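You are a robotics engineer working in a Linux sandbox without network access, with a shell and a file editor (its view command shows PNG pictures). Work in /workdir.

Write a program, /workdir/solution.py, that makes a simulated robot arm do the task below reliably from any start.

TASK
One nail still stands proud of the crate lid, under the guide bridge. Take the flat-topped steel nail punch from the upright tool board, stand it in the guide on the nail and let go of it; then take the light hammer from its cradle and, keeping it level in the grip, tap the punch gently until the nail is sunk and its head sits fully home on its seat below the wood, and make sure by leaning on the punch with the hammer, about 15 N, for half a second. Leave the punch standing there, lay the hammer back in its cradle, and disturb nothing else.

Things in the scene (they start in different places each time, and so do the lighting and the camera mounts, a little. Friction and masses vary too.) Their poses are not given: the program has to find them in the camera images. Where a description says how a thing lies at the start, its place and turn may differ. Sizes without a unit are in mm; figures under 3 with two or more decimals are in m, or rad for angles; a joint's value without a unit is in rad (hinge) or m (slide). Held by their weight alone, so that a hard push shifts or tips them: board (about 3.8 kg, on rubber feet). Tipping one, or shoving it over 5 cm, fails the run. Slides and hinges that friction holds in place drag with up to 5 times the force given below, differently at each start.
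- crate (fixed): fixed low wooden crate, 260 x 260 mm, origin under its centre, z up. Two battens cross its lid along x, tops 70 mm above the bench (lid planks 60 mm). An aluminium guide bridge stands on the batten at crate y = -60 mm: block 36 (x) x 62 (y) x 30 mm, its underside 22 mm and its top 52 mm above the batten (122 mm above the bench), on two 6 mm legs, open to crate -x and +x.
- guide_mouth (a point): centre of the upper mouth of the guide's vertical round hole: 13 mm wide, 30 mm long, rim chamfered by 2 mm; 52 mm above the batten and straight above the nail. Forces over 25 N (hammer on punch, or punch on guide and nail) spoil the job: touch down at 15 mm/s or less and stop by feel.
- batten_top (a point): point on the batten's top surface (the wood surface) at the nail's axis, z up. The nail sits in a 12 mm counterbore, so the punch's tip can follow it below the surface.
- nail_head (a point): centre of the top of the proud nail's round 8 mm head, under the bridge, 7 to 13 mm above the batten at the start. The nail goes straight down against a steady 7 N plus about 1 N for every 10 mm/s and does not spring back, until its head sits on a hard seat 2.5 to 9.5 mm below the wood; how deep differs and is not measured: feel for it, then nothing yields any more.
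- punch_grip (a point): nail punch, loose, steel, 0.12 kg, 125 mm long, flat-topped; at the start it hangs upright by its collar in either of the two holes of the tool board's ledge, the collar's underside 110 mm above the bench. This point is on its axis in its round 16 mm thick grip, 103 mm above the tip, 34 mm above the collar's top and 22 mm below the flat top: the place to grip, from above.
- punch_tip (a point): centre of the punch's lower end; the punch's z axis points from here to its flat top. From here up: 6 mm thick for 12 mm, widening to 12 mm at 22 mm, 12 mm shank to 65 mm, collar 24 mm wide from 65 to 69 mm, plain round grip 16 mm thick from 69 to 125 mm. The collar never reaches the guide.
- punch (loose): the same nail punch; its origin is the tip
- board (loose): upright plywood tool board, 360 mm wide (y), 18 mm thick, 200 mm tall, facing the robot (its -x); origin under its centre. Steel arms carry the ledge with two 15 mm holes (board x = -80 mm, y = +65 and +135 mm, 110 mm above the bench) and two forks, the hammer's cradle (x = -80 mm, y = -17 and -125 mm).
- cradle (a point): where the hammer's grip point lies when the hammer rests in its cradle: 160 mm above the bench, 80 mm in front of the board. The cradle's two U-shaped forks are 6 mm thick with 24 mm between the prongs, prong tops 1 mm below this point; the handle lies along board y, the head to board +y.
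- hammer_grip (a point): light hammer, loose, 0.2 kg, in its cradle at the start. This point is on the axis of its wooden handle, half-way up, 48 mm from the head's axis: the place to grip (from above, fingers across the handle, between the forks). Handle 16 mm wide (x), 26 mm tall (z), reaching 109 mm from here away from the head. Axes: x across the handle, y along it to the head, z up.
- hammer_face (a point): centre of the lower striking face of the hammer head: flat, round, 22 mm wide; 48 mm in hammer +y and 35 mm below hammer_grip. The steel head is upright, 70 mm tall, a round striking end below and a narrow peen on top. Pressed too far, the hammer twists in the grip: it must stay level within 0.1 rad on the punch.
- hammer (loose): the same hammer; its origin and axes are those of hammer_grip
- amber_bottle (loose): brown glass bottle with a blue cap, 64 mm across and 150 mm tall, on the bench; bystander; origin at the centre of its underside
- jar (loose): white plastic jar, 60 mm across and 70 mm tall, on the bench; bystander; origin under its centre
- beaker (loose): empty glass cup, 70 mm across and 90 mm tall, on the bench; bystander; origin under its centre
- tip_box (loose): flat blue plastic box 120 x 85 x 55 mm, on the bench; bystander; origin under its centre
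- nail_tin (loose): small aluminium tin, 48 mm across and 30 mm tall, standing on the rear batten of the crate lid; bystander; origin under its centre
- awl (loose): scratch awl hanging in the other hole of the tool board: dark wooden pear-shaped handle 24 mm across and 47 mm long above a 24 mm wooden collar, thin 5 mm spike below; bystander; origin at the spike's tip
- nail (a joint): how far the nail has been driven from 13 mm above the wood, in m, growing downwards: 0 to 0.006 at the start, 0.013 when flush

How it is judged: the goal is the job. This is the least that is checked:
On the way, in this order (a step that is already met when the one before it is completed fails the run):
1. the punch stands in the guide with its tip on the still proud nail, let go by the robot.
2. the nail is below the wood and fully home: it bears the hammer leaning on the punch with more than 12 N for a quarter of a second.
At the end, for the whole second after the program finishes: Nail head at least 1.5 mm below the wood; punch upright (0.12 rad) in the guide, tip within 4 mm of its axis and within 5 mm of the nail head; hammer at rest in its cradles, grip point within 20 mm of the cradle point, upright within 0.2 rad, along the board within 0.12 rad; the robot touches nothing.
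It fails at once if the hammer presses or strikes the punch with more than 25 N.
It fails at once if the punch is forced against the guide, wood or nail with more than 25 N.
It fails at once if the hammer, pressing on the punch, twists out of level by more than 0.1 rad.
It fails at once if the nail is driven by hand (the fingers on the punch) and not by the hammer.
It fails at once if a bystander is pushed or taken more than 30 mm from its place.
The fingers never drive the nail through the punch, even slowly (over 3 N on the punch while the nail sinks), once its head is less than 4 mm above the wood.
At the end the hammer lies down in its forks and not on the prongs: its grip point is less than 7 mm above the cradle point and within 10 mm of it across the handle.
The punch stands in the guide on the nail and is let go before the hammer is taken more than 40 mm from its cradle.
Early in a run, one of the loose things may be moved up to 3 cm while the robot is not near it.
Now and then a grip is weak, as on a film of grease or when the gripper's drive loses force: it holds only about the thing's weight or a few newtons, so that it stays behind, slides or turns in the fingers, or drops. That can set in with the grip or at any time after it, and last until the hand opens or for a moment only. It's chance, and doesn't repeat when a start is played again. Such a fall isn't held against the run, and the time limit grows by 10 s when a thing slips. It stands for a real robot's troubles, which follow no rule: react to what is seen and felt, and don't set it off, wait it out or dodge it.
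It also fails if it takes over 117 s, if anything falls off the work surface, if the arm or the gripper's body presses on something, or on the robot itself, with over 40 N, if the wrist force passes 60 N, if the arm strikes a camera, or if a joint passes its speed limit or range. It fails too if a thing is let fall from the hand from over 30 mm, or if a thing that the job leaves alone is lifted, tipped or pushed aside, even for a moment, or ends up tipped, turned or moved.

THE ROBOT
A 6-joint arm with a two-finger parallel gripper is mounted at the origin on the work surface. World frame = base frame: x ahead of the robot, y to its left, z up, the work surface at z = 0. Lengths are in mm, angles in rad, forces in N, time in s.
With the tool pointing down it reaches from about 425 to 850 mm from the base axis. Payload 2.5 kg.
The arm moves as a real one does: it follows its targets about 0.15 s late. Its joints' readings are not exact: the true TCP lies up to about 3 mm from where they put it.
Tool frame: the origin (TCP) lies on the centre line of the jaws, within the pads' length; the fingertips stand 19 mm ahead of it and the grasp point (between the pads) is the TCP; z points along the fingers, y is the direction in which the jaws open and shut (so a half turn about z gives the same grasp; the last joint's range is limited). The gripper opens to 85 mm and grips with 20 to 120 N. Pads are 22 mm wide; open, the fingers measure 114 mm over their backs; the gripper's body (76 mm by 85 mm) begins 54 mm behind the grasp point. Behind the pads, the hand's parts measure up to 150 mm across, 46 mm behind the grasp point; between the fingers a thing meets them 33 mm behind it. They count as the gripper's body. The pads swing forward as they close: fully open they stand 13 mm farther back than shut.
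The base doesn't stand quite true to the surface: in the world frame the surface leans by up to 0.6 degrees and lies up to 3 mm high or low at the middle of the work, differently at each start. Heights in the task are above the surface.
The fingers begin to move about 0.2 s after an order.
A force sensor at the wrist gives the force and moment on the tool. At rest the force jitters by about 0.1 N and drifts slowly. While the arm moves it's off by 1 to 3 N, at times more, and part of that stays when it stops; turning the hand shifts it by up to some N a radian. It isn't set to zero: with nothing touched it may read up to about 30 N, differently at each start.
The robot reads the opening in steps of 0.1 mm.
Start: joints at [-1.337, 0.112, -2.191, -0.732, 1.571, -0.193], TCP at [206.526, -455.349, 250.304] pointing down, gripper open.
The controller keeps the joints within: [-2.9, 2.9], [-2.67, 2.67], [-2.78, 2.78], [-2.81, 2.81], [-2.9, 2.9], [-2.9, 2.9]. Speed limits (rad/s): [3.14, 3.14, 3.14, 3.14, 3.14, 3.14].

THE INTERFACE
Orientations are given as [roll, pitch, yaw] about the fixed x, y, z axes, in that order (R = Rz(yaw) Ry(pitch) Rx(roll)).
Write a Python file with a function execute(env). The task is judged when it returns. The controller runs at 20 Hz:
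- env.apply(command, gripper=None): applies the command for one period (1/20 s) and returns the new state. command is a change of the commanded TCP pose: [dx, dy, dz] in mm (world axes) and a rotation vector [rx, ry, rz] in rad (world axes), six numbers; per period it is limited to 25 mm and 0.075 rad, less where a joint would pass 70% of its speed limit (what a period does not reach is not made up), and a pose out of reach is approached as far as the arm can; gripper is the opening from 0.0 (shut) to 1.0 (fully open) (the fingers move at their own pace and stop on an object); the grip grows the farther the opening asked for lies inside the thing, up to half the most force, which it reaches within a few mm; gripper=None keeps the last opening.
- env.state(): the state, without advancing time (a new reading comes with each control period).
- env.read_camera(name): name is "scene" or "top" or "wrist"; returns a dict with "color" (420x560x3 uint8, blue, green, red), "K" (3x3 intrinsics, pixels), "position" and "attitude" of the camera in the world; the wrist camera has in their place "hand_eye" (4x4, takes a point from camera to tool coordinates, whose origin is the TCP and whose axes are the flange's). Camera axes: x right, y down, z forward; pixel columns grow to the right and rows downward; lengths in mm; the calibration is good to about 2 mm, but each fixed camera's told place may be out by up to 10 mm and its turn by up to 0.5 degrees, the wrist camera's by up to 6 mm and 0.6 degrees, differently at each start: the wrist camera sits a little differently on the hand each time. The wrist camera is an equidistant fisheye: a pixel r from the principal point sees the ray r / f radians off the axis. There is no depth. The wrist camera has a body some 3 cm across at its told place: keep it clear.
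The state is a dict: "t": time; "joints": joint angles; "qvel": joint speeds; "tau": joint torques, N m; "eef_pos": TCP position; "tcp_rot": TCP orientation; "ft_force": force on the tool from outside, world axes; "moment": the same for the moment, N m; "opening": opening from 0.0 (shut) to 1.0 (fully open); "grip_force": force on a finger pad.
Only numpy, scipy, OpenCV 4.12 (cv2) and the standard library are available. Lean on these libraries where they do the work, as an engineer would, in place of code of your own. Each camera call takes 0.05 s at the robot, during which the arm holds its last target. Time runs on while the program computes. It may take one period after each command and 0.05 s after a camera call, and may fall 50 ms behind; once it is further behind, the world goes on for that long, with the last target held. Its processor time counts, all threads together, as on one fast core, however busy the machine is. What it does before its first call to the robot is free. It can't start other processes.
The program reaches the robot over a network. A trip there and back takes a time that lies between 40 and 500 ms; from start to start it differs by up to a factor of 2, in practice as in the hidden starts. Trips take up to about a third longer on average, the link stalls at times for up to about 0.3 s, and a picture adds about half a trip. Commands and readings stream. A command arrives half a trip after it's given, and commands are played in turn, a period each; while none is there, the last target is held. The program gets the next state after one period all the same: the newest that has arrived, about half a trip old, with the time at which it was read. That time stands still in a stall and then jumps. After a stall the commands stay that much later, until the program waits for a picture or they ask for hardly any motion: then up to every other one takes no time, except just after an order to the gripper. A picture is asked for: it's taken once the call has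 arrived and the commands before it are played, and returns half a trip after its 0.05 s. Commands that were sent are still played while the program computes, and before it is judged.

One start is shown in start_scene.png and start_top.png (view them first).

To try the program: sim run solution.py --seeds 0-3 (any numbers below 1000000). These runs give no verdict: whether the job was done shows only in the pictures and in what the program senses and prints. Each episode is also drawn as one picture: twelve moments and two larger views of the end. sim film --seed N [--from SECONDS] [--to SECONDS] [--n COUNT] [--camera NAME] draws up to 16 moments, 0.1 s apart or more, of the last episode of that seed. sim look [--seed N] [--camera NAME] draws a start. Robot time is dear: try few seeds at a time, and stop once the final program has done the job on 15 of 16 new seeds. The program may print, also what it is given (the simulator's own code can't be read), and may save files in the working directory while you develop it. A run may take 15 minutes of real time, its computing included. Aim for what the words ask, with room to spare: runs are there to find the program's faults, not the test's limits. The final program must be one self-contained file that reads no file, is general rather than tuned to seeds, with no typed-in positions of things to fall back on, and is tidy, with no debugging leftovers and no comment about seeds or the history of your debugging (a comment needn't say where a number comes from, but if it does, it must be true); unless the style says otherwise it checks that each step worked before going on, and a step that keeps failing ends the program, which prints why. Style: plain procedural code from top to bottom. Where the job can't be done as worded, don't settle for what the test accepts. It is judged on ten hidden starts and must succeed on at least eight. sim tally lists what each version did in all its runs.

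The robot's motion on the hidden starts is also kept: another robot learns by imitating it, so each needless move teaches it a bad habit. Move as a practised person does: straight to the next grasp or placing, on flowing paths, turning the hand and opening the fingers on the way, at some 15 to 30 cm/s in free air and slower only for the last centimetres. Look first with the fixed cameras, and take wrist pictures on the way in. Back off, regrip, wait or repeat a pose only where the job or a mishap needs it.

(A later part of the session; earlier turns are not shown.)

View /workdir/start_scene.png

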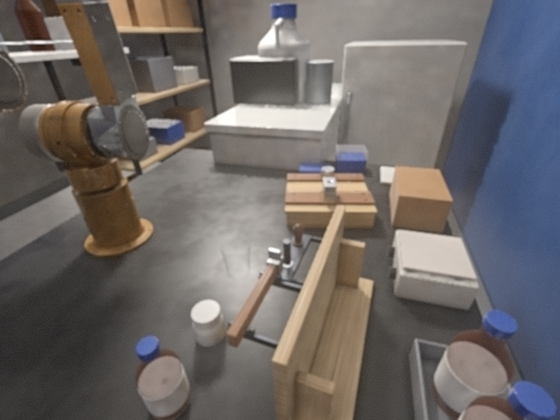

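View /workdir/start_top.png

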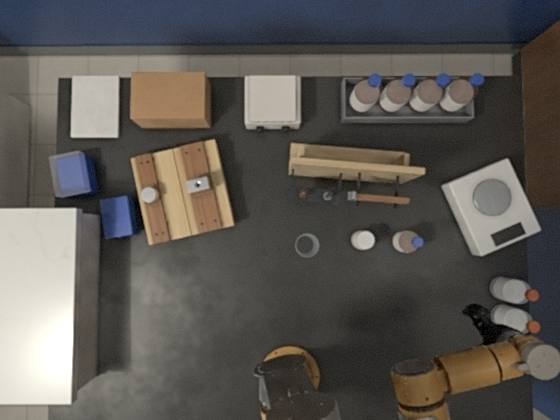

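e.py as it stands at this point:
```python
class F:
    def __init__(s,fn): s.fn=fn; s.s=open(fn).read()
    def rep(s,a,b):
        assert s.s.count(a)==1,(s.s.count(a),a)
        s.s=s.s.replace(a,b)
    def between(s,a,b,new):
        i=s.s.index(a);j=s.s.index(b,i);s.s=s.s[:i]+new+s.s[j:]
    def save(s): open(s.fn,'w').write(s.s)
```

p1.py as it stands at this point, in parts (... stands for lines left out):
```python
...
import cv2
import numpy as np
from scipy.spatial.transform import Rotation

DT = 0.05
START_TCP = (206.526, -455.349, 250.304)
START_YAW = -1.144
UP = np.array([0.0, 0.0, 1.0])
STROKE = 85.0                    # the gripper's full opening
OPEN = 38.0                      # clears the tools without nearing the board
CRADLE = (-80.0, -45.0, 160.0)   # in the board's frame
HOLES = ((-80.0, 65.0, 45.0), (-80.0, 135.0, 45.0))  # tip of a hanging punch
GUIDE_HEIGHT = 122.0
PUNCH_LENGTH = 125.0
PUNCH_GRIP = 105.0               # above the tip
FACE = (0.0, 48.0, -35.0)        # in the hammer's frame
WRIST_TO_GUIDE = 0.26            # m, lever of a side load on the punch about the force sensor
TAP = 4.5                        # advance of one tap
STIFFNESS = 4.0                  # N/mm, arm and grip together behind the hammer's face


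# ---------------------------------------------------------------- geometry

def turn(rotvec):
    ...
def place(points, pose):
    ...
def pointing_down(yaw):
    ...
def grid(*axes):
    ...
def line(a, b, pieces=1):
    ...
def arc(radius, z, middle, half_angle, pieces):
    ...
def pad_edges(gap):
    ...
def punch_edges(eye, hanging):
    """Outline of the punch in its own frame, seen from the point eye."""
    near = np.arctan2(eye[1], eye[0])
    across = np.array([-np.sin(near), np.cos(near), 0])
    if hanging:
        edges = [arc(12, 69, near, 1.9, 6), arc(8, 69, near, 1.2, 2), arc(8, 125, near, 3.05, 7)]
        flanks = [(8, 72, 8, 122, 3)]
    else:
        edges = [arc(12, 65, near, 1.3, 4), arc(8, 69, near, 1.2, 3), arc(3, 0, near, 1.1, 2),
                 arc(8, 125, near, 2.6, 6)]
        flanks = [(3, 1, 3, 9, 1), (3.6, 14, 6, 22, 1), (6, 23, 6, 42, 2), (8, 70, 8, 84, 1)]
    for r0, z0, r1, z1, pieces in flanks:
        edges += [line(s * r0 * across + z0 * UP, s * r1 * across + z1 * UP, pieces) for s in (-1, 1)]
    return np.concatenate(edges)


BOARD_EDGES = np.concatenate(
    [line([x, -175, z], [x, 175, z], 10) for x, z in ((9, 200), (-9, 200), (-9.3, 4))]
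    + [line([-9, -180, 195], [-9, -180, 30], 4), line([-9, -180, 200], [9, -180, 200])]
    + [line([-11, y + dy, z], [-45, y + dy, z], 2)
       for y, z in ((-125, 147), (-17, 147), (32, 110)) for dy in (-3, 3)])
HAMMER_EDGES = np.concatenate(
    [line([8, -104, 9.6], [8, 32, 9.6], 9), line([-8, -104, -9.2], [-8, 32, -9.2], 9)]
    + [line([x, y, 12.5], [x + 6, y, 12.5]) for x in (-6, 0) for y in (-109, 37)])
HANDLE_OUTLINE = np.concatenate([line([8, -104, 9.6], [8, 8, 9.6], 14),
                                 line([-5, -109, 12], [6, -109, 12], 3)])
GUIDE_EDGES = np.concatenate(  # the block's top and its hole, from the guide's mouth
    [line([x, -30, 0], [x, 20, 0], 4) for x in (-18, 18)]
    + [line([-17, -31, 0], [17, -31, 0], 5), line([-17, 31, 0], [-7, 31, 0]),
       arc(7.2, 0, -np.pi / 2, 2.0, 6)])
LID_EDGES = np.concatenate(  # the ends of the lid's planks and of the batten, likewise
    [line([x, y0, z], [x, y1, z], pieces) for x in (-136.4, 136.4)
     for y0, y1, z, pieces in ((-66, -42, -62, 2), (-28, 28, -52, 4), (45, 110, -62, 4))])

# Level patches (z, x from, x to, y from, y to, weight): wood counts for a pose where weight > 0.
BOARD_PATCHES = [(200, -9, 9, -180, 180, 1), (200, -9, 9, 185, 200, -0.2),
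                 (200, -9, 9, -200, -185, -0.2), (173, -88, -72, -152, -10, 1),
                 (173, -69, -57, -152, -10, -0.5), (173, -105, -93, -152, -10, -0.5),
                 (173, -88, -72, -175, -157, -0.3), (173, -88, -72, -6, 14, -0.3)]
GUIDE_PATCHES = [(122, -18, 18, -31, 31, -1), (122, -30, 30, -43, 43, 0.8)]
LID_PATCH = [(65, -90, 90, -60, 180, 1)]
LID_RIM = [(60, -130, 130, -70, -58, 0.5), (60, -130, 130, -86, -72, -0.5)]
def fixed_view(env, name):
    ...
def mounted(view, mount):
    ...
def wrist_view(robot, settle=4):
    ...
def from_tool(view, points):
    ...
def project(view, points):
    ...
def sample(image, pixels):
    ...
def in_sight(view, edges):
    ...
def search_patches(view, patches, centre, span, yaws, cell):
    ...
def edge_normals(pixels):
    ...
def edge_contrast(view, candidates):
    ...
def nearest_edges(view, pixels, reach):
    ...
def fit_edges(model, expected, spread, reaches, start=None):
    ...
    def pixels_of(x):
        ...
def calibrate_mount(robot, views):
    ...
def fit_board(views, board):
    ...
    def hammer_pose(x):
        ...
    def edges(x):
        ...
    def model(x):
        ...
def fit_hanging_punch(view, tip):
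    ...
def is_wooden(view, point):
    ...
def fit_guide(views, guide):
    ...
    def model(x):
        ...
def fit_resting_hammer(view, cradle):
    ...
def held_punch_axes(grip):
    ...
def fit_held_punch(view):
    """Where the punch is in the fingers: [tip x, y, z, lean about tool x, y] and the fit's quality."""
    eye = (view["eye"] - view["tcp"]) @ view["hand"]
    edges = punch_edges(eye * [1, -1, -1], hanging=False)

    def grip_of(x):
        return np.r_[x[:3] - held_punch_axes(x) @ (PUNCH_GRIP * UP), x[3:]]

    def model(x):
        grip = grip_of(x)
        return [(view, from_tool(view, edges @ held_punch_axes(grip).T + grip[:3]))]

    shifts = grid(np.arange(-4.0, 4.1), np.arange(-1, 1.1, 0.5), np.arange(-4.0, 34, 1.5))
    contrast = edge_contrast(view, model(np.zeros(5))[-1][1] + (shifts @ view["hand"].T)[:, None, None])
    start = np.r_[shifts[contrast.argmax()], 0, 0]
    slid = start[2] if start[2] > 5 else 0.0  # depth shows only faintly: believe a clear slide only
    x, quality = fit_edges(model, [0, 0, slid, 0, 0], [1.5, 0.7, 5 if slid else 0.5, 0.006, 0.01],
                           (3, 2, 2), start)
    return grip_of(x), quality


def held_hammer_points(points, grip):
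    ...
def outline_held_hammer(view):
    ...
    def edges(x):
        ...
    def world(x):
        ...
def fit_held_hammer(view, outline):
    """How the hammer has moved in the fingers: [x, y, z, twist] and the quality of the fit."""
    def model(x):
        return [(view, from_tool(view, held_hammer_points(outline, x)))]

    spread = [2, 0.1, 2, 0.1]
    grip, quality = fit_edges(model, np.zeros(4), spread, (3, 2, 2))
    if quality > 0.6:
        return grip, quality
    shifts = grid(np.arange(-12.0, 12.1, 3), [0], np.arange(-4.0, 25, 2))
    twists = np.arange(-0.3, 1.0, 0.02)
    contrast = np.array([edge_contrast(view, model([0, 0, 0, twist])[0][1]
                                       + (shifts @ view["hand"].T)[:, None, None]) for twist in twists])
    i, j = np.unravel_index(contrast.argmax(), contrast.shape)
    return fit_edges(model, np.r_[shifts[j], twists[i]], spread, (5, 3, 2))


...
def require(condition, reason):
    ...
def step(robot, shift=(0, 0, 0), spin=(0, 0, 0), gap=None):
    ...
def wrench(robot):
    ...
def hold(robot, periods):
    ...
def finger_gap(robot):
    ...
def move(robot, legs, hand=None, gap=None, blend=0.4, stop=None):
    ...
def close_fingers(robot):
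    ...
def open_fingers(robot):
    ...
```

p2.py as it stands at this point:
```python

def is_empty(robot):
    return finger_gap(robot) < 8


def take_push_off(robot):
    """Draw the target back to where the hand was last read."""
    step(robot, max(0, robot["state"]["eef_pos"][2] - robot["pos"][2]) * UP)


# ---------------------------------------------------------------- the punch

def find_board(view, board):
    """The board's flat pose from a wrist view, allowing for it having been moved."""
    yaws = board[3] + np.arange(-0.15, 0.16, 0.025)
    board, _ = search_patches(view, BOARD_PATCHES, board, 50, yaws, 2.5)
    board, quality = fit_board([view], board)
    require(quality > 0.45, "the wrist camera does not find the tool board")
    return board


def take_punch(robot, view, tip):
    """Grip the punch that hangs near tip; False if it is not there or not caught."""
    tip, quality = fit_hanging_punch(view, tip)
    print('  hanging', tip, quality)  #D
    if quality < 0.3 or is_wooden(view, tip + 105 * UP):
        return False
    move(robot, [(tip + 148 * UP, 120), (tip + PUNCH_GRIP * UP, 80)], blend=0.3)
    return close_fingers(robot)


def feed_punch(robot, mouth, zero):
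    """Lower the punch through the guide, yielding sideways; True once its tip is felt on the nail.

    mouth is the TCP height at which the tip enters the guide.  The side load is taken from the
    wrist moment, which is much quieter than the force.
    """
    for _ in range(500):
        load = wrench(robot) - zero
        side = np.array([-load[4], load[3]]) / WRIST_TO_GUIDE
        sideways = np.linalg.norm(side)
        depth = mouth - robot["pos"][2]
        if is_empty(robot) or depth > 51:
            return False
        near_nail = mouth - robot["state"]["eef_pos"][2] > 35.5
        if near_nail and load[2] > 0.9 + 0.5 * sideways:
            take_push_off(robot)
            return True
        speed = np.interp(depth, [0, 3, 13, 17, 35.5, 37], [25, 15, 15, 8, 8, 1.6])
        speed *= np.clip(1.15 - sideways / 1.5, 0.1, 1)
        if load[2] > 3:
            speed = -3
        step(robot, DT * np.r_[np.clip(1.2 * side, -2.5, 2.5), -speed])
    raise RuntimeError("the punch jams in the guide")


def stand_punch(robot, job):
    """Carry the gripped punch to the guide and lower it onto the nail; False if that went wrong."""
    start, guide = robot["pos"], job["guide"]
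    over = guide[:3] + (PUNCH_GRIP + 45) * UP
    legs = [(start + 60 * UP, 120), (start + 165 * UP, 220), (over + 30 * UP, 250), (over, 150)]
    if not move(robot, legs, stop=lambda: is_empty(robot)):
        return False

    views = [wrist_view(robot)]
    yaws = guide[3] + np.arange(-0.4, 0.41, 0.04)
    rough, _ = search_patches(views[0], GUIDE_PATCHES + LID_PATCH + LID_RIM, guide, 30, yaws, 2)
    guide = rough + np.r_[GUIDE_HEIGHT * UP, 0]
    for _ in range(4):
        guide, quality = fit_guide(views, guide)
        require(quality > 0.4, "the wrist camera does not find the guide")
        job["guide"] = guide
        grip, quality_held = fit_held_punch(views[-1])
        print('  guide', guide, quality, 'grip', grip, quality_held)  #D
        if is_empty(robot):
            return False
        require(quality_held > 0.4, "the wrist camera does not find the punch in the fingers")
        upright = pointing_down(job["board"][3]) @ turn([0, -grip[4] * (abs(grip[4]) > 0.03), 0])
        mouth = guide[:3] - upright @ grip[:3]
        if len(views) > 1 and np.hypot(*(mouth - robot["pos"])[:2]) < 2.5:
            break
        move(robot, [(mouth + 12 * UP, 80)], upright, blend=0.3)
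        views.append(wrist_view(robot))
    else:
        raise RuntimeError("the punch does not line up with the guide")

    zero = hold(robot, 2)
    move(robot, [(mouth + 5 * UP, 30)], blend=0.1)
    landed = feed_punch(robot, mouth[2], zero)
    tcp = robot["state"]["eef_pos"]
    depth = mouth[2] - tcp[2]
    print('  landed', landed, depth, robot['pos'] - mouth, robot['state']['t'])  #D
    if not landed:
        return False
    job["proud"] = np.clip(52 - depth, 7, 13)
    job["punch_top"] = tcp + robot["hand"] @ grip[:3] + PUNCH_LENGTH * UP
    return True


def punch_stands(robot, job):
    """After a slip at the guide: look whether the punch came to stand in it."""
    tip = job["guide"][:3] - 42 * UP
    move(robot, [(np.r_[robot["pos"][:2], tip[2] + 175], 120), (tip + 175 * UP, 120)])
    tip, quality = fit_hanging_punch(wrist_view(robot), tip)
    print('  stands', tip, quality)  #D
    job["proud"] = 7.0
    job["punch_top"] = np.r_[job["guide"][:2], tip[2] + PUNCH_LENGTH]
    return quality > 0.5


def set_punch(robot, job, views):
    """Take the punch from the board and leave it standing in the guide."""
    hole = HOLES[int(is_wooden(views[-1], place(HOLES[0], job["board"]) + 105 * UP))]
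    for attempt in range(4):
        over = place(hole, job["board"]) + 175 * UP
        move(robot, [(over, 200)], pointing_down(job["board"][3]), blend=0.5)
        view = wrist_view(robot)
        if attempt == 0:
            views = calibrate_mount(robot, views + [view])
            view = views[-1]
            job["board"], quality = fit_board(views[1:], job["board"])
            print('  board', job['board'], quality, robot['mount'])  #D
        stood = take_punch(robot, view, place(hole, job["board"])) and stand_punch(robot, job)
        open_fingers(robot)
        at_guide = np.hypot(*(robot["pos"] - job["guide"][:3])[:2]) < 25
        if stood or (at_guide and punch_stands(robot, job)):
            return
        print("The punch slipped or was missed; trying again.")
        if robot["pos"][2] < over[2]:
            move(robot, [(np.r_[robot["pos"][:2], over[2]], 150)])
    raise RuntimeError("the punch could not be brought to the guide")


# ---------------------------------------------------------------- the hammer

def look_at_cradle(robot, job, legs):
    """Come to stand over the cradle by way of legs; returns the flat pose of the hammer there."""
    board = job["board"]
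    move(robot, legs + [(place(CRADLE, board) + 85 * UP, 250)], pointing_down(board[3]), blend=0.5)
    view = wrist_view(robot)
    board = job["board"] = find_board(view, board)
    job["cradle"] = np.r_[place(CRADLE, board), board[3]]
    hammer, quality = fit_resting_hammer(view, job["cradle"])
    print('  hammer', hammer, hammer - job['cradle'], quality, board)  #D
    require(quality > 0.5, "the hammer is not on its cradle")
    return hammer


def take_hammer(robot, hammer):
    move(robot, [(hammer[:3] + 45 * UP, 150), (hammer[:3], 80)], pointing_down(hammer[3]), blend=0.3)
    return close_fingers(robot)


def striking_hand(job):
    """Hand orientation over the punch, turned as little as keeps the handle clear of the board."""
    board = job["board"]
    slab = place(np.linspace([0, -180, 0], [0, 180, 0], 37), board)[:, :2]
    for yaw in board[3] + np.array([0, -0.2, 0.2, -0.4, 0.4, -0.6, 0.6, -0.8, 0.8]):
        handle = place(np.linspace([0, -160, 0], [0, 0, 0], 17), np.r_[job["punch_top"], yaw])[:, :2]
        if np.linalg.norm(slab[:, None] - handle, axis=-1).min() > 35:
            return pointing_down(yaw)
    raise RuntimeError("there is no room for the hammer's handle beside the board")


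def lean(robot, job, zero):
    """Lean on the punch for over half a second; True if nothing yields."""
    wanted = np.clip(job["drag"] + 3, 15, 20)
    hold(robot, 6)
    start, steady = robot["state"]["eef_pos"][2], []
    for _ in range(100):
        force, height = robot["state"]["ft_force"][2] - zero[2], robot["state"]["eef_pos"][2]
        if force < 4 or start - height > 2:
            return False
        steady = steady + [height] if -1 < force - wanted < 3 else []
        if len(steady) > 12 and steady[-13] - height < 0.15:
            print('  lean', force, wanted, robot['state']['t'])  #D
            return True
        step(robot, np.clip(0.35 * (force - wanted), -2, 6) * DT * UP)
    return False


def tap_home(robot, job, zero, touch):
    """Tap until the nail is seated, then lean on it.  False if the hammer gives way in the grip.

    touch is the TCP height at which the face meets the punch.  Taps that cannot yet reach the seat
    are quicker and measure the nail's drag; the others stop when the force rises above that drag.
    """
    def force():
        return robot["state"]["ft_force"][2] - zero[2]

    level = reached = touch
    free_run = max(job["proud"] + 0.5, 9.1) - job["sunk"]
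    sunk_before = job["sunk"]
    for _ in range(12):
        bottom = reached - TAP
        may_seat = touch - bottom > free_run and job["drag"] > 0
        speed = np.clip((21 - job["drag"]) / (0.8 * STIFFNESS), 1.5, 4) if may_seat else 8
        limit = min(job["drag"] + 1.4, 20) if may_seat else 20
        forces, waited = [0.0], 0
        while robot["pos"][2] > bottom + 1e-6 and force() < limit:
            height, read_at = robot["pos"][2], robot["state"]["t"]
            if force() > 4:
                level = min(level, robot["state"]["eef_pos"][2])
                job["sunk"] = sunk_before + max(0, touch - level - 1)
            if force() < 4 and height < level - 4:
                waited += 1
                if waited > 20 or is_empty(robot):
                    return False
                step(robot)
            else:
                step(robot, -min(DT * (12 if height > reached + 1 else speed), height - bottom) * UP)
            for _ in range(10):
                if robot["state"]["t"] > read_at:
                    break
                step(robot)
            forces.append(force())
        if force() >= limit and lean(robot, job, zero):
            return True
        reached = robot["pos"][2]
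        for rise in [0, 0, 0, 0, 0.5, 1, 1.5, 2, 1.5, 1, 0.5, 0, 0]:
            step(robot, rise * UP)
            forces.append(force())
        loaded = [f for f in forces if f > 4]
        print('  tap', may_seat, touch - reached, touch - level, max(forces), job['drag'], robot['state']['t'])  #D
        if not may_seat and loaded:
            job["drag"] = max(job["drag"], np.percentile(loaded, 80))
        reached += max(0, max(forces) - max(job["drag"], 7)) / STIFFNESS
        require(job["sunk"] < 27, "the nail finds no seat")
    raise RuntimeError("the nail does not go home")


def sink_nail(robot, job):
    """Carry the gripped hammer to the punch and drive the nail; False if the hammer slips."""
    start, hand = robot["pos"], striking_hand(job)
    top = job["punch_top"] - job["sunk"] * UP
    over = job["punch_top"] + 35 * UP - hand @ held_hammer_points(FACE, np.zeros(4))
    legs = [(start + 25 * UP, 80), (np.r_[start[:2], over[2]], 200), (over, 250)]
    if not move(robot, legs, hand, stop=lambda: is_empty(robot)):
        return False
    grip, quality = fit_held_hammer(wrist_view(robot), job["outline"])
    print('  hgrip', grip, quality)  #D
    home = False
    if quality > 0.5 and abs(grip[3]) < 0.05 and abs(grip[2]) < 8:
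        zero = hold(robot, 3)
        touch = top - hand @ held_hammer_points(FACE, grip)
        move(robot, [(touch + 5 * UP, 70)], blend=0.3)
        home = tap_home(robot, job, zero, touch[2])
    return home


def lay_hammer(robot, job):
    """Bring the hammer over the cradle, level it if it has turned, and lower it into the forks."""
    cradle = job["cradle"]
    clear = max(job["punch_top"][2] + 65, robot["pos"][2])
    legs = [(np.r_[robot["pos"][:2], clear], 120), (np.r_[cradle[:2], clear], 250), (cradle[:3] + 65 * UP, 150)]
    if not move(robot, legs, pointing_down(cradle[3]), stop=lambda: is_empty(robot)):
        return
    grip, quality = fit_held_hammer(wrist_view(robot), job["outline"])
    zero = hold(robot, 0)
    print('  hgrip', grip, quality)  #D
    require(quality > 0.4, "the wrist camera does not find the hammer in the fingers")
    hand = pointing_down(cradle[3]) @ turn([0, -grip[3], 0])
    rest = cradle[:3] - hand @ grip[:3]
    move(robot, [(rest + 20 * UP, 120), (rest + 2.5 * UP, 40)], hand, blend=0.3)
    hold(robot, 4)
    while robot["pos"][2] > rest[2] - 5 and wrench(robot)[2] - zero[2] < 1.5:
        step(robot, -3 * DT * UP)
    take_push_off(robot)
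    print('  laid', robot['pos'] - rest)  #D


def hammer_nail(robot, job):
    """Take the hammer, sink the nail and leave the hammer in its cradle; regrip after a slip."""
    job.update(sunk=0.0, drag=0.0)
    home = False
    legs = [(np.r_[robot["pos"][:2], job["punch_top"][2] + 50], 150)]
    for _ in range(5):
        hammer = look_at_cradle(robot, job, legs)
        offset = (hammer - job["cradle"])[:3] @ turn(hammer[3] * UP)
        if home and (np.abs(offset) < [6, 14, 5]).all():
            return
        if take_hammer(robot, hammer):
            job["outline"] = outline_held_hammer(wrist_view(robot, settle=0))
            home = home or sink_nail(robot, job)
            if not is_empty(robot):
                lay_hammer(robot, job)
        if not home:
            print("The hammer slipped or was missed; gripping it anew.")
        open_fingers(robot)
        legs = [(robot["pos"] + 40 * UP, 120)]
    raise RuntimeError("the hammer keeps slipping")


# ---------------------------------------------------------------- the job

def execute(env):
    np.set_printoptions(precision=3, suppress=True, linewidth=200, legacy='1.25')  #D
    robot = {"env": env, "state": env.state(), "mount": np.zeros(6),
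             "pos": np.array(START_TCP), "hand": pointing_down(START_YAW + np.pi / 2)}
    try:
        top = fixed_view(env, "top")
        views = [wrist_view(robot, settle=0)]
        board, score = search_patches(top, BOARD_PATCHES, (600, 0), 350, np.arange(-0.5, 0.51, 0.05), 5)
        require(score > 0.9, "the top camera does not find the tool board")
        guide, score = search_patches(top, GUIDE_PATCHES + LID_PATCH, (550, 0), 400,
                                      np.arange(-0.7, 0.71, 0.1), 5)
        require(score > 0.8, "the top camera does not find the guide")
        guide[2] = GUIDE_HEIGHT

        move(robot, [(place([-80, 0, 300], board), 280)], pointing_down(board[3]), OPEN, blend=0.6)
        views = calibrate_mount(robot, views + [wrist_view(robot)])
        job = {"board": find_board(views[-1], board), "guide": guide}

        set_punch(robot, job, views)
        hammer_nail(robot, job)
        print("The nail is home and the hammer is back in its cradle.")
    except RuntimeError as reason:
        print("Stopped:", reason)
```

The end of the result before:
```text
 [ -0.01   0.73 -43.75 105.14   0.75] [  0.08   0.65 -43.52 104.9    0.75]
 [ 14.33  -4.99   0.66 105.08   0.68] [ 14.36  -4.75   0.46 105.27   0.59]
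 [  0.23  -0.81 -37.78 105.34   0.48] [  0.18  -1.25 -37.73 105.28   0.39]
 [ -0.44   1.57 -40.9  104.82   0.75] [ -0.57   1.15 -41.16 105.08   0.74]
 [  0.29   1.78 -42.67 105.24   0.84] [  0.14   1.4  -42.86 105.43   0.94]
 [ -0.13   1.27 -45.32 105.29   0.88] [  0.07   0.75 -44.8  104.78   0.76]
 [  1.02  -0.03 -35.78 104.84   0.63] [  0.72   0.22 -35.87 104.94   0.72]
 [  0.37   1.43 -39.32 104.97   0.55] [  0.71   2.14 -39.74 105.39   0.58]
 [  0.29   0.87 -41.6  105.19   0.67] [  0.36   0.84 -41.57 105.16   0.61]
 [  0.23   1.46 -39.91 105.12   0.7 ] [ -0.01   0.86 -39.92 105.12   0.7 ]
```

```bash
cd /workdir; python3 - <<'E'
from e import F
f=F('p1.py')
f.rep("5 if slid else 0.5","5 if slid else 1")
f.rep("(-136.4, 136.4)","(-136.1, 136.1)")
f.rep("WRIST_TO_GUIDE =","SIGHT_ERROR = (1.2, 0.2, 0.0)    # tool frame: the held tip is this far from where pictures put it\nWRIST_TO_GUIDE =")
f.rep("    return grip_of(x), quality","    return grip_of(x) + np.r_[SIGHT_ERROR, 0, 0], quality")
f.rep("fit_edges(model, np.zeros(4), spread, (3, 2, 2))","fit_edges(model, np.zeros(4), spread, (2, 2, 2))")
f.rep("def move(",'''def is_empty(robot):
    return finger_gap(robot) < 8


def is_slack(robot):
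    """The fingers have lost their force, or what they held."""
    return robot["state"]["grip_force"] < 25 or is_empty(robot)


def take_push_off(robot):
    """Draw the target back to the height at which the hand was last read."""
    step(robot, max(0, robot["state"]["eef_pos"][2] - robot["pos"][2]) * UP)


def straight_up(robot, height):
    return np.r_[robot["pos"][:2], max(height, robot["pos"][2])]


def is_over(robot, point):
    return np.hypot(*(robot["pos"][:2] - point[:2])) < 20


def move(''')
f.save()
E
cat > p2.py <<'E'

# ---------------------------------------------------------------- the punch

def find_board(view, board):
    """The board's flat pose from a wrist view, allowing for it having been moved."""
    yaws = board[3] + np.arange(-0.15, 0.16, 0.025)
    board, _ = search_patches(view, BOARD_PATCHES, board, 50, yaws, 2.5)
    board, quality = fit_board([view], board)
    require(quality > 0.35, "the wrist camera does not find the tool board")
    return board


def take_punch(robot, view, tip):
    """Grip the punch that hangs near tip; False if it is not there or not caught."""
    tip, quality = fit_hanging_punch(view, tip)
    print('  hanging', tip, quality)  #D
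    if quality < 0.25:
        return False
    move(robot, [(tip + 148 * UP, 120), (tip + PUNCH_GRIP * UP, 80)], blend=0.3)
    return close_fingers(robot)


def carry_punch(robot, job):
    """Draw the punch out and bring it over the guide; False if it is lost or had to be put back."""
    start = robot["pos"]
    over = job["guide"][:3] + (PUNCH_GRIP + 45) * UP
    legs = [(start + 60 * UP, 120), (start + 165 * UP, 220), (over + 30 * UP, 250), (over, 150)]

    def above_hole():
        return np.hypot(*(robot["pos"] - start)[:2]) < 1

    if move(robot, legs, stop=lambda: is_empty(robot) or (is_slack(robot) and above_hole())):
        return True
    zero = hold(robot, 6)
    if not is_slack(robot):
        return move(robot, legs[1:], stop=lambda: is_empty(robot))
    if not is_empty(robot):
        move(robot, [(start + 2 * UP, 50)], stop=lambda: is_empty(robot) or wrench(robot)[2] - zero[2] > 5)
    return False


def aim_punch(robot, job):
    """Line the tip up just above the guide's hole.

    Returns the tip's place in the tool frame, or None if the punch is lost.
    """
    views = [wrist_view(robot)]
    yaws = job["guide"][3] + np.arange(-0.4, 0.41, 0.04)
    guide, _ = search_patches(views[0], GUIDE_PATCHES + LID_PATCH + LID_RIM, job["guide"], 34, yaws, 2)
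    guide[2] = GUIDE_HEIGHT
    for _ in range(4):
        guide, quality = fit_guide(views, guide)
        require(quality > 0.35, "the wrist camera does not find the guide")
        job["guide"] = guide
        if is_empty(robot):
            return None
        grip, quality = fit_held_punch(views[-1])
        print('  guide', guide, 'grip', grip, quality)  #D
        require(quality > 0.25, "the wrist camera does not find the punch in the fingers")
        askew = grip[4] if abs(grip[4]) > 0.03 else 0
        upright = pointing_down(job["board"][3]) @ turn([0, -askew, 0])
        over = guide[:3] + 12 * UP - upright @ grip[:3]
        if len(views) > 1 and np.hypot(*(over - robot["pos"])[:2]) < 2.5:
            return grip[:3]
        move(robot, [(over, 80)], upright, blend=0.3)
        views.append(wrist_view(robot))
    raise RuntimeError("the punch does not line up with the guide")


def feed_punch(robot, mouth):
    """Lower the punch through the guide, yielding sideways, until its tip is felt on the nail.

    mouth is the TCP position at which the tip enters the guide.  The side load is taken from the
    wrist moment, which is much quieter than the force.  Returns "nail", "rim" or "slipped".
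    """
    zero = hold(robot, 2)
    move(robot, [(mouth + 5 * UP, 30)], blend=0.1)
    for _ in range(400):
        load = wrench(robot) - zero
        side = np.array([-load[4], load[3]]) / WRIST_TO_GUIDE
        sideways = np.linalg.norm(side)
        depth, read_depth = mouth[2] - robot["pos"][2], mouth[2] - robot["state"]["eef_pos"][2]
        if is_empty(robot) or depth > 51:
            return "slipped"
        if read_depth < 8 and load[2] > 3:
            take_push_off(robot)
            return "rim"
        if read_depth > 32 and load[2] > 0.9 + 0.5 * sideways:
            take_push_off(robot)
            return "nail"
        speed = np.interp(depth, [-3, 0, 6, 8, 14, 17, 34, 36], [20, 11, 11, 18, 18, 8, 8, 1.7])
        speed = -3 if load[2] > 4 else speed * np.clip(1.15 - sideways / 2.5, 0.2, 1)
        step(robot, DT * np.r_[np.clip(0.45 * side, -1.2, 1.2), -speed])
    raise RuntimeError("the punch jams in the guide")


def stand_punch(robot, job):
    """Stand the punch on the nail; False if it slipped on the way."""
    for nudge in (0, 3, -3):  # along the line of sight, where the aim is least sure
        tip = aim_punch(robot, job)
        if tip is None:
            return False
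        mouth = job["guide"][:3] - robot["hand"] @ (tip + [nudge, 0, 0])
        felt = feed_punch(robot, mouth)
        tcp = robot["state"]["eef_pos"]
        print('  landed', felt, robot['pos'] - mouth, robot['state']['t'])  #D
        if felt != "rim":
            job["proud"] = np.clip(52 - (mouth[2] - tcp[2]), 7, 13)
            job["punch_top"] = tcp + robot["hand"] @ tip + PUNCH_LENGTH * UP
            return felt == "nail"
        move(robot, [(mouth + 14 * UP, 60)], blend=0.2)
    raise RuntimeError("the punch's tip does not find the guide's hole")


def punch_stands(robot, job):
    """After a slip at the guide: look whether the punch came to stand in it."""
    tip = job["guide"][:3] - 42 * UP
    move(robot, [(straight_up(robot, tip[2] + 175), 120), (tip + 175 * UP, 120)])
    tip, quality = fit_hanging_punch(wrist_view(robot), tip)
    print('  stands', tip, quality)  #D
    job["proud"] = 7.0
    job["punch_top"] = np.r_[job["guide"][:2], tip[2] + PUNCH_LENGTH]
    return quality > 0.5


def set_punch(robot, job, views):
    """Take the punch from the board and leave it standing in the guide."""
    awl_first = is_wooden(views[-1], place(HOLES[0], job["board"]) + 105 * UP)
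    hole = HOLES[1] if awl_first else HOLES[0]
    for attempt in range(3):
        over = place(hole, job["board"]) + 175 * UP
        legs = [(over, 200)] if attempt == 0 else [(straight_up(robot, over[2]), 150), (over, 200)]
        move(robot, legs, pointing_down(job["board"][3]), blend=0.5)
        view = wrist_view(robot)
        if attempt == 0:
            views = calibrate_mount(robot, views + [view])
            view = views[-1]
            job["board"], _ = fit_board(views[1:], job["board"])
            print('  board', job['board'], _, robot['mount'])  #D
        tip = place(hole, job["board"])
        require(not is_wooden(view, tip + 105 * UP), "the awl hangs where the punch was expected")
        stood = take_punch(robot, view, tip) and carry_punch(robot, job) and stand_punch(robot, job)
        open_fingers(robot)
        if stood or (is_over(robot, job["guide"]) and punch_stands(robot, job)):
            return
        print("The punch slipped or was missed; trying again.")
    raise RuntimeError("the punch could not be brought to the guide")


# ---------------------------------------------------------------- the hammer

def look_at_cradle(robot, job, clear):
    """Rise to the height clear and come over the cradle; returns the hammer's flat pose."""
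    board = job["board"]
    over = place(CRADLE, board) + 85 * UP
    legs = [(over, 180)] if is_over(robot, over) else [(straight_up(robot, clear), 150), (over, 250)]
    move(robot, legs, pointing_down(board[3]), blend=0.5)
    view = wrist_view(robot)
    board = job["board"] = find_board(view, board)
    job["cradle"] = np.r_[place(CRADLE, board), board[3]]
    hammer, quality = fit_resting_hammer(view, job["cradle"])
    print('  hammer', hammer, hammer - job['cradle'], quality, board)  #D
    require(quality > 0.45, "the hammer is not on its cradle")
    return hammer


def take_hammer(robot, job, hammer):
    """Grip the hammer and note how it looks in the fingers; False if the grip is not firm."""
    move(robot, [(hammer[:3] + 45 * UP, 150), (hammer[:3], 80)], pointing_down(hammer[3]), blend=0.3)
    if not close_fingers(robot):
        return False
    job["outline"] = outline_held_hammer(wrist_view(robot, settle=0))
    return not is_slack(robot)


def hammer_slip(robot, job, settle=4):
    """How the hammer has moved since it was gripped, [x, y, z, twist]; None if it has not."""
    slip, quality = fit_held_hammer(wrist_view(robot, settle), job["outline"])
    print('  hgrip', slip, quality)  #D
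    require(quality > 0.35 or is_empty(robot), "the wrist camera does not find the hammer in the fingers")
    return None if (np.abs(slip) < [3, 1, 4, 0.055]).all() else slip


def striking_hand(job):
    """Hand orientation over the punch, turned as little as keeps the handle clear of the board."""
    board = job["board"]
    slab = place(np.linspace([0, -180, 0], [0, 180, 0], 37), board)[:, :2]
    for yaw in board[3] + np.array([0, -0.2, 0.2, -0.4, 0.4, -0.6, 0.6, -0.8, 0.8]):
        handle = place(np.linspace([0, -160, 0], [0, 0, 0], 17), np.r_[job["punch_top"], yaw])[:, :2]
        if np.linalg.norm(slab[:, None] - handle, axis=-1).min() > 35:
            return pointing_down(yaw)
    raise RuntimeError("there is no room for the hammer's handle beside the board")


def stroke(robot, job, zero, slow_from, bottom, speed, limit):
    """Bring the hammer down to the TCP height bottom, or until the force reaches limit.

    job["level"] follows the TCP height at which the face bears on the punch.  Returns the forces
    felt, or None if the grip gives way or nothing is felt where the punch should be.
    """
    forces, waited = [wrench(robot)[2] - zero], 0
    while robot["pos"][2] > bottom + 1e-6 and forces[-1] < limit:
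        height, read_at = robot["pos"][2], robot["state"]["t"]
        if is_slack(robot) or waited > 16:
            return None
        if forces[-1] > 4:
            job["level"] = min(job["level"], robot["state"]["eef_pos"][2])
        if forces[-1] < 4 and height < job["level"] - 4:
            waited += 1
            step(robot)
        else:
            step(robot, -min(DT * (12 if height > slow_from else speed), height - bottom) * UP)
        if robot["state"]["t"] <= read_at:  # the link has stalled: do not press on blindly
            hold(robot, 2)
        forces.append(wrench(robot)[2] - zero)
    return forces


def lean(robot, job, zero):
    """Lean on the punch for a good half second; True if nothing yields."""
    wanted = np.clip(job["drag"] + 2.5, 15, 20)
    hold(robot, 6)
    start, steady = robot["state"]["eef_pos"][2], []
    for _ in range(100):
        force, height = wrench(robot)[2] - zero, robot["state"]["eef_pos"][2]
        if force < 4 or start - height > 2:
            return False
        steady = steady + [height] if -1 < force - wanted < 3 else []
        if len(steady) > 10 and steady[-11] - height < 0.12:
            print('  lean', force, wanted, robot['state']['t'])  #D
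            return True
        step(robot, np.clip(0.35 * (force - wanted), -2, 6) * DT * UP)
    return False


def tap_home(robot, job, zero):
    """Tap until the nail is seated, then lean on it.  False if the hammer gives way in the grip.

    Taps that cannot yet reach the seat are quicker and measure the nail's drag.  The others are slow
    enough to be stopped, in spite of the link's delay, when the force rises above that drag.
    """
    reached = job["level"]
    for _ in range(14):
        bottom = reached - TAP
        may_seat = bottom < job["seat_from"] and job["drag"] > 0
        speed = np.clip((21 - job["drag"]) / (0.8 * STIFFNESS), 1.5, 4) if may_seat else 8
        limit = min(job["drag"] + 1.4, 20) if may_seat else 20
        forces = stroke(robot, job, zero, reached + 1, bottom, speed, limit)
        if forces is None:
            if is_slack(robot) or hammer_slip(robot, job, settle=0) is not None:
                return False
            reached = job["level"] = job["level"] - 3  # the punch stands lower than thought
            continue
        if forces[-1] >= limit and lean(robot, job, zero):
            return True
        reached = robot["pos"][2]
        for rise in (0, 0, 0, 0, 0.5, 1, 1.5, 2, 1.5, 1, 0.5, 0, 0):
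            step(robot, rise * UP)
            forces.append(wrench(robot)[2] - zero)
        loaded = [force for force in forces if force > 4]
        print('  tap', may_seat, reached, job['level'], max(forces), job['drag'], robot['state']['t'])  #D
        if loaded and not may_seat:
            job["drag"] = max(job["drag"], np.percentile(loaded, 80))
        reached += max(0, max(forces) - max(job["drag"], 7)) / STIFFNESS
        require(job["level"] > job["seat_from"] - 20, "the nail finds no seat")
    raise RuntimeError("the nail does not go home")


def sink_nail(robot, job):
    """Carry the gripped hammer to the punch and drive the nail; False if the hammer slips."""
    hand = striking_hand(job)
    touch = job["punch_top"] - hand @ held_hammer_points(FACE, np.zeros(4))
    job.setdefault("level", touch[2])
    job.setdefault("seat_from", touch[2] - max(job["proud"] + 0.5, 2 * TAP + 0.1))
    over = touch + 35 * UP
    legs = [(robot["pos"] + 25 * UP, 80), (straight_up(robot, over[2]), 200), (over, 250)]
    if not move(robot, legs, hand, stop=lambda: is_slack(robot)) or hammer_slip(robot, job) is not None:
        return False
    zero = hold(robot, 2)[2]
    move(robot, [(np.r_[touch[:2], job["level"] + 6], 70)], blend=0.3)
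    return tap_home(robot, job, zero)


def lay_hammer(robot, job):
    """Bring the hammer over the cradle, level it if it has turned, and lower it into the forks."""
    cradle = job["cradle"]
    if not is_over(robot, cradle):
        top = straight_up(robot, job["punch_top"][2] + 68)
        legs = [(top, 120), (np.r_[cradle[:2], top[2]], 250), (cradle[:3] + 75 * UP, 150)]
        move(robot, legs, pointing_down(cradle[3]), stop=lambda: is_empty(robot))
    slip = None if is_empty(robot) else hammer_slip(robot, job)
    if is_empty(robot):
        return
    zero = wrench(robot)[2]
    hand, rest, margin = pointing_down(cradle[3]), cradle[:3], 2
    if slip is not None:
        hand = hand @ turn([0, -slip[3], 0])
        rest, margin = rest - hand @ slip[:3], 7
        move(robot, [(np.r_[rest[:2], max(robot["pos"][2], rest[2] + 30)], 100)], hand)
        zero = hold(robot, 8)[2]
    move(robot, [(rest + 20 * UP, 120), (rest + margin * UP, 40)], hand, blend=0.3)
    hold(robot, 4)
    while robot["pos"][2] > rest[2] - margin - 2 and wrench(robot)[2] - zero < 1.5:
        step(robot, -3 * DT * UP)
    take_push_off(robot)
    print('  laid', robot['pos'] - rest)  #D


def hammer_nail(robot, job):
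    """Take the hammer, sink the nail and leave the hammer in its cradle; regrip after a slip."""
    home = False
    for _ in range(6):
        hammer = look_at_cradle(robot, job, clear=job["punch_top"][2] + 50)
        offset = (hammer - job["cradle"])[:3] @ turn(hammer[3] * UP)
        if home and (np.abs(offset) < [6, 14, 5]).all():
            return
        if take_hammer(robot, job, hammer):
            home = home or sink_nail(robot, job)
            lay_hammer(robot, job)
        if not home:
            print("The hammer slipped or was missed; gripping it anew.")
        open_fingers(robot)
    raise RuntimeError("the hammer keeps slipping")


# ---------------------------------------------------------------- the job

def execute(env):
    np.set_printoptions(precision=3, suppress=True, linewidth=200, legacy='1.25')  #D
    robot = {"env": env, "state": env.state(), "mount": np.zeros(6),
             "pos": np.array(START_TCP), "hand": pointing_down(START_YAW + np.pi / 2)}
    try:
        top = fixed_view(env, "top")
        views = [wrist_view(robot, settle=0)]
        board, score = search_patches(top, BOARD_PATCHES, IN_REACH, 350, np.arange(-0.5, 0.51, 0.05), 5)
        require(score > 0.9, "the top camera does not find the tool board")
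        guide, score = search_patches(top, GUIDE_PATCHES + LID_PATCH, IN_REACH, 400,
                                      np.arange(-0.7, 0.71, 0.1), 5)
        require(score > 0.8, "the top camera does not find the guide")
        guide[2] = GUIDE_HEIGHT

        move(robot, [(place([-80, 0, 300], board), 280)], pointing_down(board[3]), OPEN, blend=0.6)
        views = calibrate_mount(robot, views + [wrist_view(robot)])
        job = {"board": find_board(views[-1], board), "guide": guide, "drag": 0.0}

        set_punch(robot, job, views)
        hammer_nail(robot, job)
        print("The nail is home and the hammer is back in its cradle.")
    except RuntimeError as reason:
        print("Stopped:", reason)
E
sed -i 's/^STROKE = 85.0/IN_REACH = (600.0, 0.0)          # middle of the bench area that is searched\nSTROKE = 85.0/' p1.py
cat p1.py p2.py wrap.py > dev.py; sim run dev.py --seeds 11-16
```

```text
seed 11: ran (55.68 s, 0.81 s of it while the program computed)
  peaks (forces smoothed over 0.04 s; joint_speed as a share of its limit): {'wrist_N': 14.05, 'joint_speed': 0.27}
  printed:
      board [ 669.936 -257.147   -5.563   -0.033] 0.7947134729270097 [ 3.823 -1.074  1.688  0.008  0.002  0.003]
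      hanging [ 590.975 -187.989   39.317] 0.5811677745410374
      guide [568.53  152.605 115.649  -0.234] grip [  0.806  -0.449 105.103  -0.001  -0.   ] 0.6356475281715394
      guide [568.564 152.628 115.667  -0.234] grip [  1.535  -0.18  104.611  -0.006   0.009] 0.6459120035171508
      landed nail [ -0.402  -0.898 -41.375] 20.6667
      hammer [ 587.385 -296.486  155.473   -0.033] [-0.524  2.87  -0.355  0.002] 0.6363636363636364 [ 669.416 -257.146   -4.172   -0.035]
      hgrip [0.175 0.005 0.465 0.001] 1.0
      tap False 229.78889140359803 234.28889140359803 12.088978183400485 0.0 32.6333
      tap False 225.3786770391664 231.64950905540232 12.052560685050318 11.72983564112698 34.5833
      tap True 220.92977199073763 225.10918445117125 11.743848129043828 11.848180878765454 37.6917
      tap True 216.42977199073763 220.33984241646633 11.94183385382377 11.848180878765454 40.9417
      tap True 211.9531852345022 215.9713610921858 13.56374652936621 11.848180878765454 44.0333
      lean 15.407825283565524 15.0 46.2333
      hgrip [ 0.091 -0.001 -0.1   -0.013] 1.0
      laid [0.    0.    0.311]
      hammer [ 587.599 -299.117  157.728   -0.028] [0.28  0.085 0.577 0.007] 0.6818181818181818 [ 668.868 -257.076   -2.849   -0.036]
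    The nail is home and the hammer is back in its cradle.
    LOG 419136
seed 12: ran (78.73 s, 0.96 s of it while the program computed)
  peaks (forces smoothed over 0.04 s; joint_speed as a share of its limit): {'wrist_N': 22.21, 'joint_speed': 0.31}
  printed:
      board [ 547.432 -119.877   -1.632   -0.144] 0.7851743191138081 [-2.912 -0.802  7.077 -0.003 -0.001 -0.001]
      hanging [477.472 -42.868  43.201] 0.6599059062344688
      guide [488.138 245.239 118.825  -0.156] grip [ -0.138  -0.457 105.452  -0.004  -0.006] 0.5803247141838074
      guide [487.992 245.124 119.036  -0.156] grip [  0.909  -0.055 105.534  -0.007  -0.   ] 0.7122956204414368
      landed nail [  0.163  -0.33  -44.092] 21.2333
      hammer [ 461.687 -153.11   159.177   -0.148] [-0.588 -0.907  0.719 -0.004] 0.8181818181818182 [ 547.917 -119.181   -1.542   -0.144]
      hgrip [0.11  0.005 0.554 0.007] 0.7422588940928964
      tap False 230.4282390857476 234.9282390857476 12.73560780192324 0.0 32.5833
      tap False 226.0105676806734 231.88250918981447 12.741031092126583 12.406293422220067 34.7333
      hgrip [ 0.035  0.011  1.185 -0.084] 0.8301419142414542
      hgrip [-0.025 -0.007  1.23  -0.084] 1.0
      laid [-0.     0.     0.683]
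    The hammer slipped or was missed; gripping it anew.
      hammer [ 466.25  -147.522  152.278   -0.149] [ 1.919  6.046 -0.687 -0.007] 0.7727272727272727 [ 549.884 -120.315   -7.035   -0.142]
      hgrip [0.362 0.006 0.677 0.   ] 0.8302699730676764
      hgrip [ 0.418  0.005  0.532 -0.005] 0.8465572069672977
      hgrip [ 0.413  0.006  0.567 -0.004] 0.8429069659289192
      tap True 221.38250918981447 222.52071979863322 8.560553940891593 12.533237621012766 59.1833
      tap True 215.24591888131346 221.06574795513933 13.983062599752037 12.533237621012766 66.425
      lean 17.054002696206442 15.033237621012766 69.5667
      hgrip [ 0.4    0.004  0.393 -0.009] 0.9879770910038668
      laid [-0.    -0.     0.095]
      hammer [ 467.653 -153.824  152.469   -0.146] [ 2.91   0.005 -0.709 -0.005] 0.6363636363636364 [ 550.28  -120.536   -6.823   -0.141]
    The nail is home and the hammer is back in its cradle.
    LOG 428496
seed 13: ran (50.66 s, 0.73 s of it while the program computed)
  peaks (forces smoothed over 0.04 s; joint_speed as a share of its limit): {'wrist_N': 15.63, 'joint_speed': 0.29}
  printed:
      board [ 587.363 -210.764   -2.829   -0.057] 0.9013084293239646 [-1.212 -2.913  5.913  0.005  0.002  0.002]
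      hanging [515.921 -67.541  41.66 ] 0.8056693531218029
      guide [471.978 203.474 118.515  -0.116] grip [  0.272  -0.173 105.805   0.001  -0.001] 0.7999012851715088
      guide [471.86  203.722 118.713  -0.117] grip [  0.801  -0.094 106.029   0.001   0.007] 0.8156627440452575
      landed nail [  0.005  -0.012 -41.557] 20.35
      hammer [ 506.665 -248.442  157.56    -0.059] [1.61  1.221 0.185 0.   ] 0.8636363636363636 [ 587.557 -209.432   -2.624   -0.059]
      hgrip [0.085 0.006 0.554 0.002] 0.8791026963907129
      tap False 232.63631072619546 237.13631072619546 13.066535755244281 0.0 32.7167
      tap False 228.2739526963726 234.60260059189721 12.095701483570869 12.515967874535823 34.6667
      tap True 223.7739526963726 227.78253724879008 12.426194641378528 12.515967874535823 37.9
      lean 17.26442471911308 15.015967874535823 41.3583
      hgrip [ 0.195  0.003  0.246 -0.011] 0.8056864878710579
      laid [-0.     0.     0.768]
      hammer [ 506.239 -249.855  158.066   -0.062] [ 1.41  -0.691  0.446 -0.002] 0.9090909090909091 [ 587.358 -208.992   -2.38    -0.059]
    The nail is home and the hammer is back in its cradle.
    LOG 461037
seed 14: ran (50.24 s, 0.75 s of it while the program computed)
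  peaks (forces smoothed over 0.04 s; joint_speed as a share of its limit): {'wrist_N': 17.36, 'joint_speed': 0.26}
  printed:
      board [ 636.671 -259.23    -3.185    0.082] 0.8213325529485136 [ 1.727 -2.451  4.681 -0.003 -0.     0.002]
      hanging [ 545.101 -127.948   41.75 ] 0.6560203759443193
      guide [557.33  164.574 118.168   0.182] grip [  1.157  -0.392 105.583  -0.      0.003] 0.8084651803970337
      guide [555.748 164.229 118.416   0.183] grip [  1.758  -0.359 105.554  -0.004   0.008] 0.7264955759048461
      landed nail [  1.342  -0.27  -44.737] 22.5917
      hammer [ 556.32  -304.05   165.47     0.077] [-0.039  1.95   0.773  0.01 ] 0.7656704729253595 [ 633.13  -255.689    4.697    0.068]
      hgrip [0.434 0.006 0.479 0.003] 0.7330369142925038
      tap False 229.19746238178806 233.69746238178806 12.751386168496062 0.0 34.4417
      tap False 224.7554234371414 231.24290393873602 16.877817614886176 12.519541947082764 36.4417
      lean 18.866835040178092 18.804384748577124 39.2917
      hgrip [ 1.471  0.011  0.796 -0.065] 0.9411764705882353
      laid [-0.     0.     1.758]
      hammer [ 557.684 -307.315  161.357    0.065] [-1.532  2.28   0.998 -0.013] 0.8636363636363636 [ 635.508 -258.56     0.359    0.077]
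    The nail is home and the hammer is back in its cradle.
    LOG 444038
seed 15: ran (59.72 s, 0.84 s of it while the program computed)
  peaks (forces smoothed over 0.04 s; joint_speed as a share of its limit): {'wrist_N': 14.16, 'joint_speed': 0.27}
  printed:
      board [ 565.482 -204.839  -10.07     0.084] 0.7448788336054846 [-2.259  4.828  6.914  0.001  0.003  0.002]
      hanging [ 478.429 -144.522   34.508] 0.8009755952017648
      guide [552.899 241.721 117.951  -0.233] grip [  0.205  -1.043 104.841   0.002  -0.005] 0.5861323082447052
      guide [552.513 241.087 117.327  -0.231] grip [  0.833  -0.797 106.378   0.006  -0.012] 0.68
      landed nail [ -1.333  -0.553 -39.114] 19.4
      hammer [ 489.315 -253.205  152.837    0.083] [ 0.723  3.577  0.012 -0.001] 0.7785634222355756 [ 564.488 -205.161   -7.175    0.085]
      hgrip [-0.234  0.019  2.657 -0.008] 0.734112609835232
      laid [ 0.    -0.     3.683]
    The hammer slipped or was missed; gripping it anew.
      hammer [ 490.432 -257.607  153.662    0.076] [ 2.387 -1.022  0.472 -0.002] 0.8421895639462904 [ 564.303 -205.499   -6.81     0.078]
      hgrip [ 0.662  0.005  0.454 -0.006] 0.7766892278895658
      tap False 233.70548352858788 238.20548352858788 12.241287043801941 0.0 41.0333
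      tap False 229.3223435931956 235.8652085388353 12.318555716518542 11.773846785371012 42.9917
      tap False 224.90660323408278 231.12509712445993 11.766835198020937 11.98151715296979 44.9417
      tap True 220.40660323408278 224.70828503204487 11.361364456045646 11.98151715296979 48.075
      lean 15.753251716410348 15.0 50.5833
      hgrip [ 0.155  0.001  0.153 -0.006] 0.9900529104120591
      laid [0.    0.    1.077]
      hammer [ 490.353 -256.392  152.464    0.071] [ 1.73 -0.6   0.2  -0.01] 0.8283279538154602 [ 564.735 -204.488   -7.736    0.081]
    The nail is home and the hammer is back in its cradle.
    LOG 426669
seed 16: ran (47.98 s, 0.78 s of it while the program computed)
  peaks (forces smoothed over 0.04 s; joint_speed as a share of its limit): {'wrist_N': 14.95, 'joint_speed': 0.28}
  printed:
      board [ 677.501 -257.194   -1.103   -0.09 ] 0.6621443814701504 [1.441 1.345 6.643 0.006 0.004 0.004]
      hanging [ 603.011 -182.578   43.574] 0.6799900219553993
      guide [597.087 262.971 120.065  -0.077] grip [  1.528  -0.337 105.282  -0.002   0.008] 0.5776386988162995
      guide [597.201 262.777 120.115  -0.077] grip [  0.194  -0.888 105.657   0.001   0.   ] 0.43165653705596924
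      landed nail [  0.061   0.174 -44.339] 21.5833
      hammer [ 593.163 -293.616  162.593   -0.096] [ 0.48  -0.01   1.158 -0.001] 0.9967128959569064 [ 676.558 -256.323    1.434   -0.094]
      hgrip [ 0.056  0.001  0.065 -0.001] 0.843358146793702
      tap False 231.27296624384252 235.77296624384252 12.647383465582719 0.0 33.9667
      tap False 226.81181910822392 233.04701303307482 12.74056567705405 12.491972008057182 36.0083
      lean 16.081658541908414 15.0 39.0667
      hgrip [ 0.115  0.002  0.209 -0.005] 0.9955165175830617
      laid [ 0.    -0.     1.786]
      hammer [ 593.568 -293.84   162.171   -0.099] [ 1.732 -0.722  0.306 -0.005] 1.0 [ 675.732 -255.882    1.865   -0.095]
    The nail is home and the hammer is back in its cradle.
    LOG 429280
seed 11 drawn, picture: /workdir/pics/film_25_11.png
seed 12 drawn, picture: /workdir/pics/film_25_12.png
seed 13 drawn, picture: /workdir/pics/film_25_13.png
seed 14 drawn, picture: /workdir/pics/film_25_14.png
seed 15 drawn, picture: /workdir/pics/film_25_15.png
seed 16 drawn, picture: /workdir/pics/film_25_16.png
6 run
```

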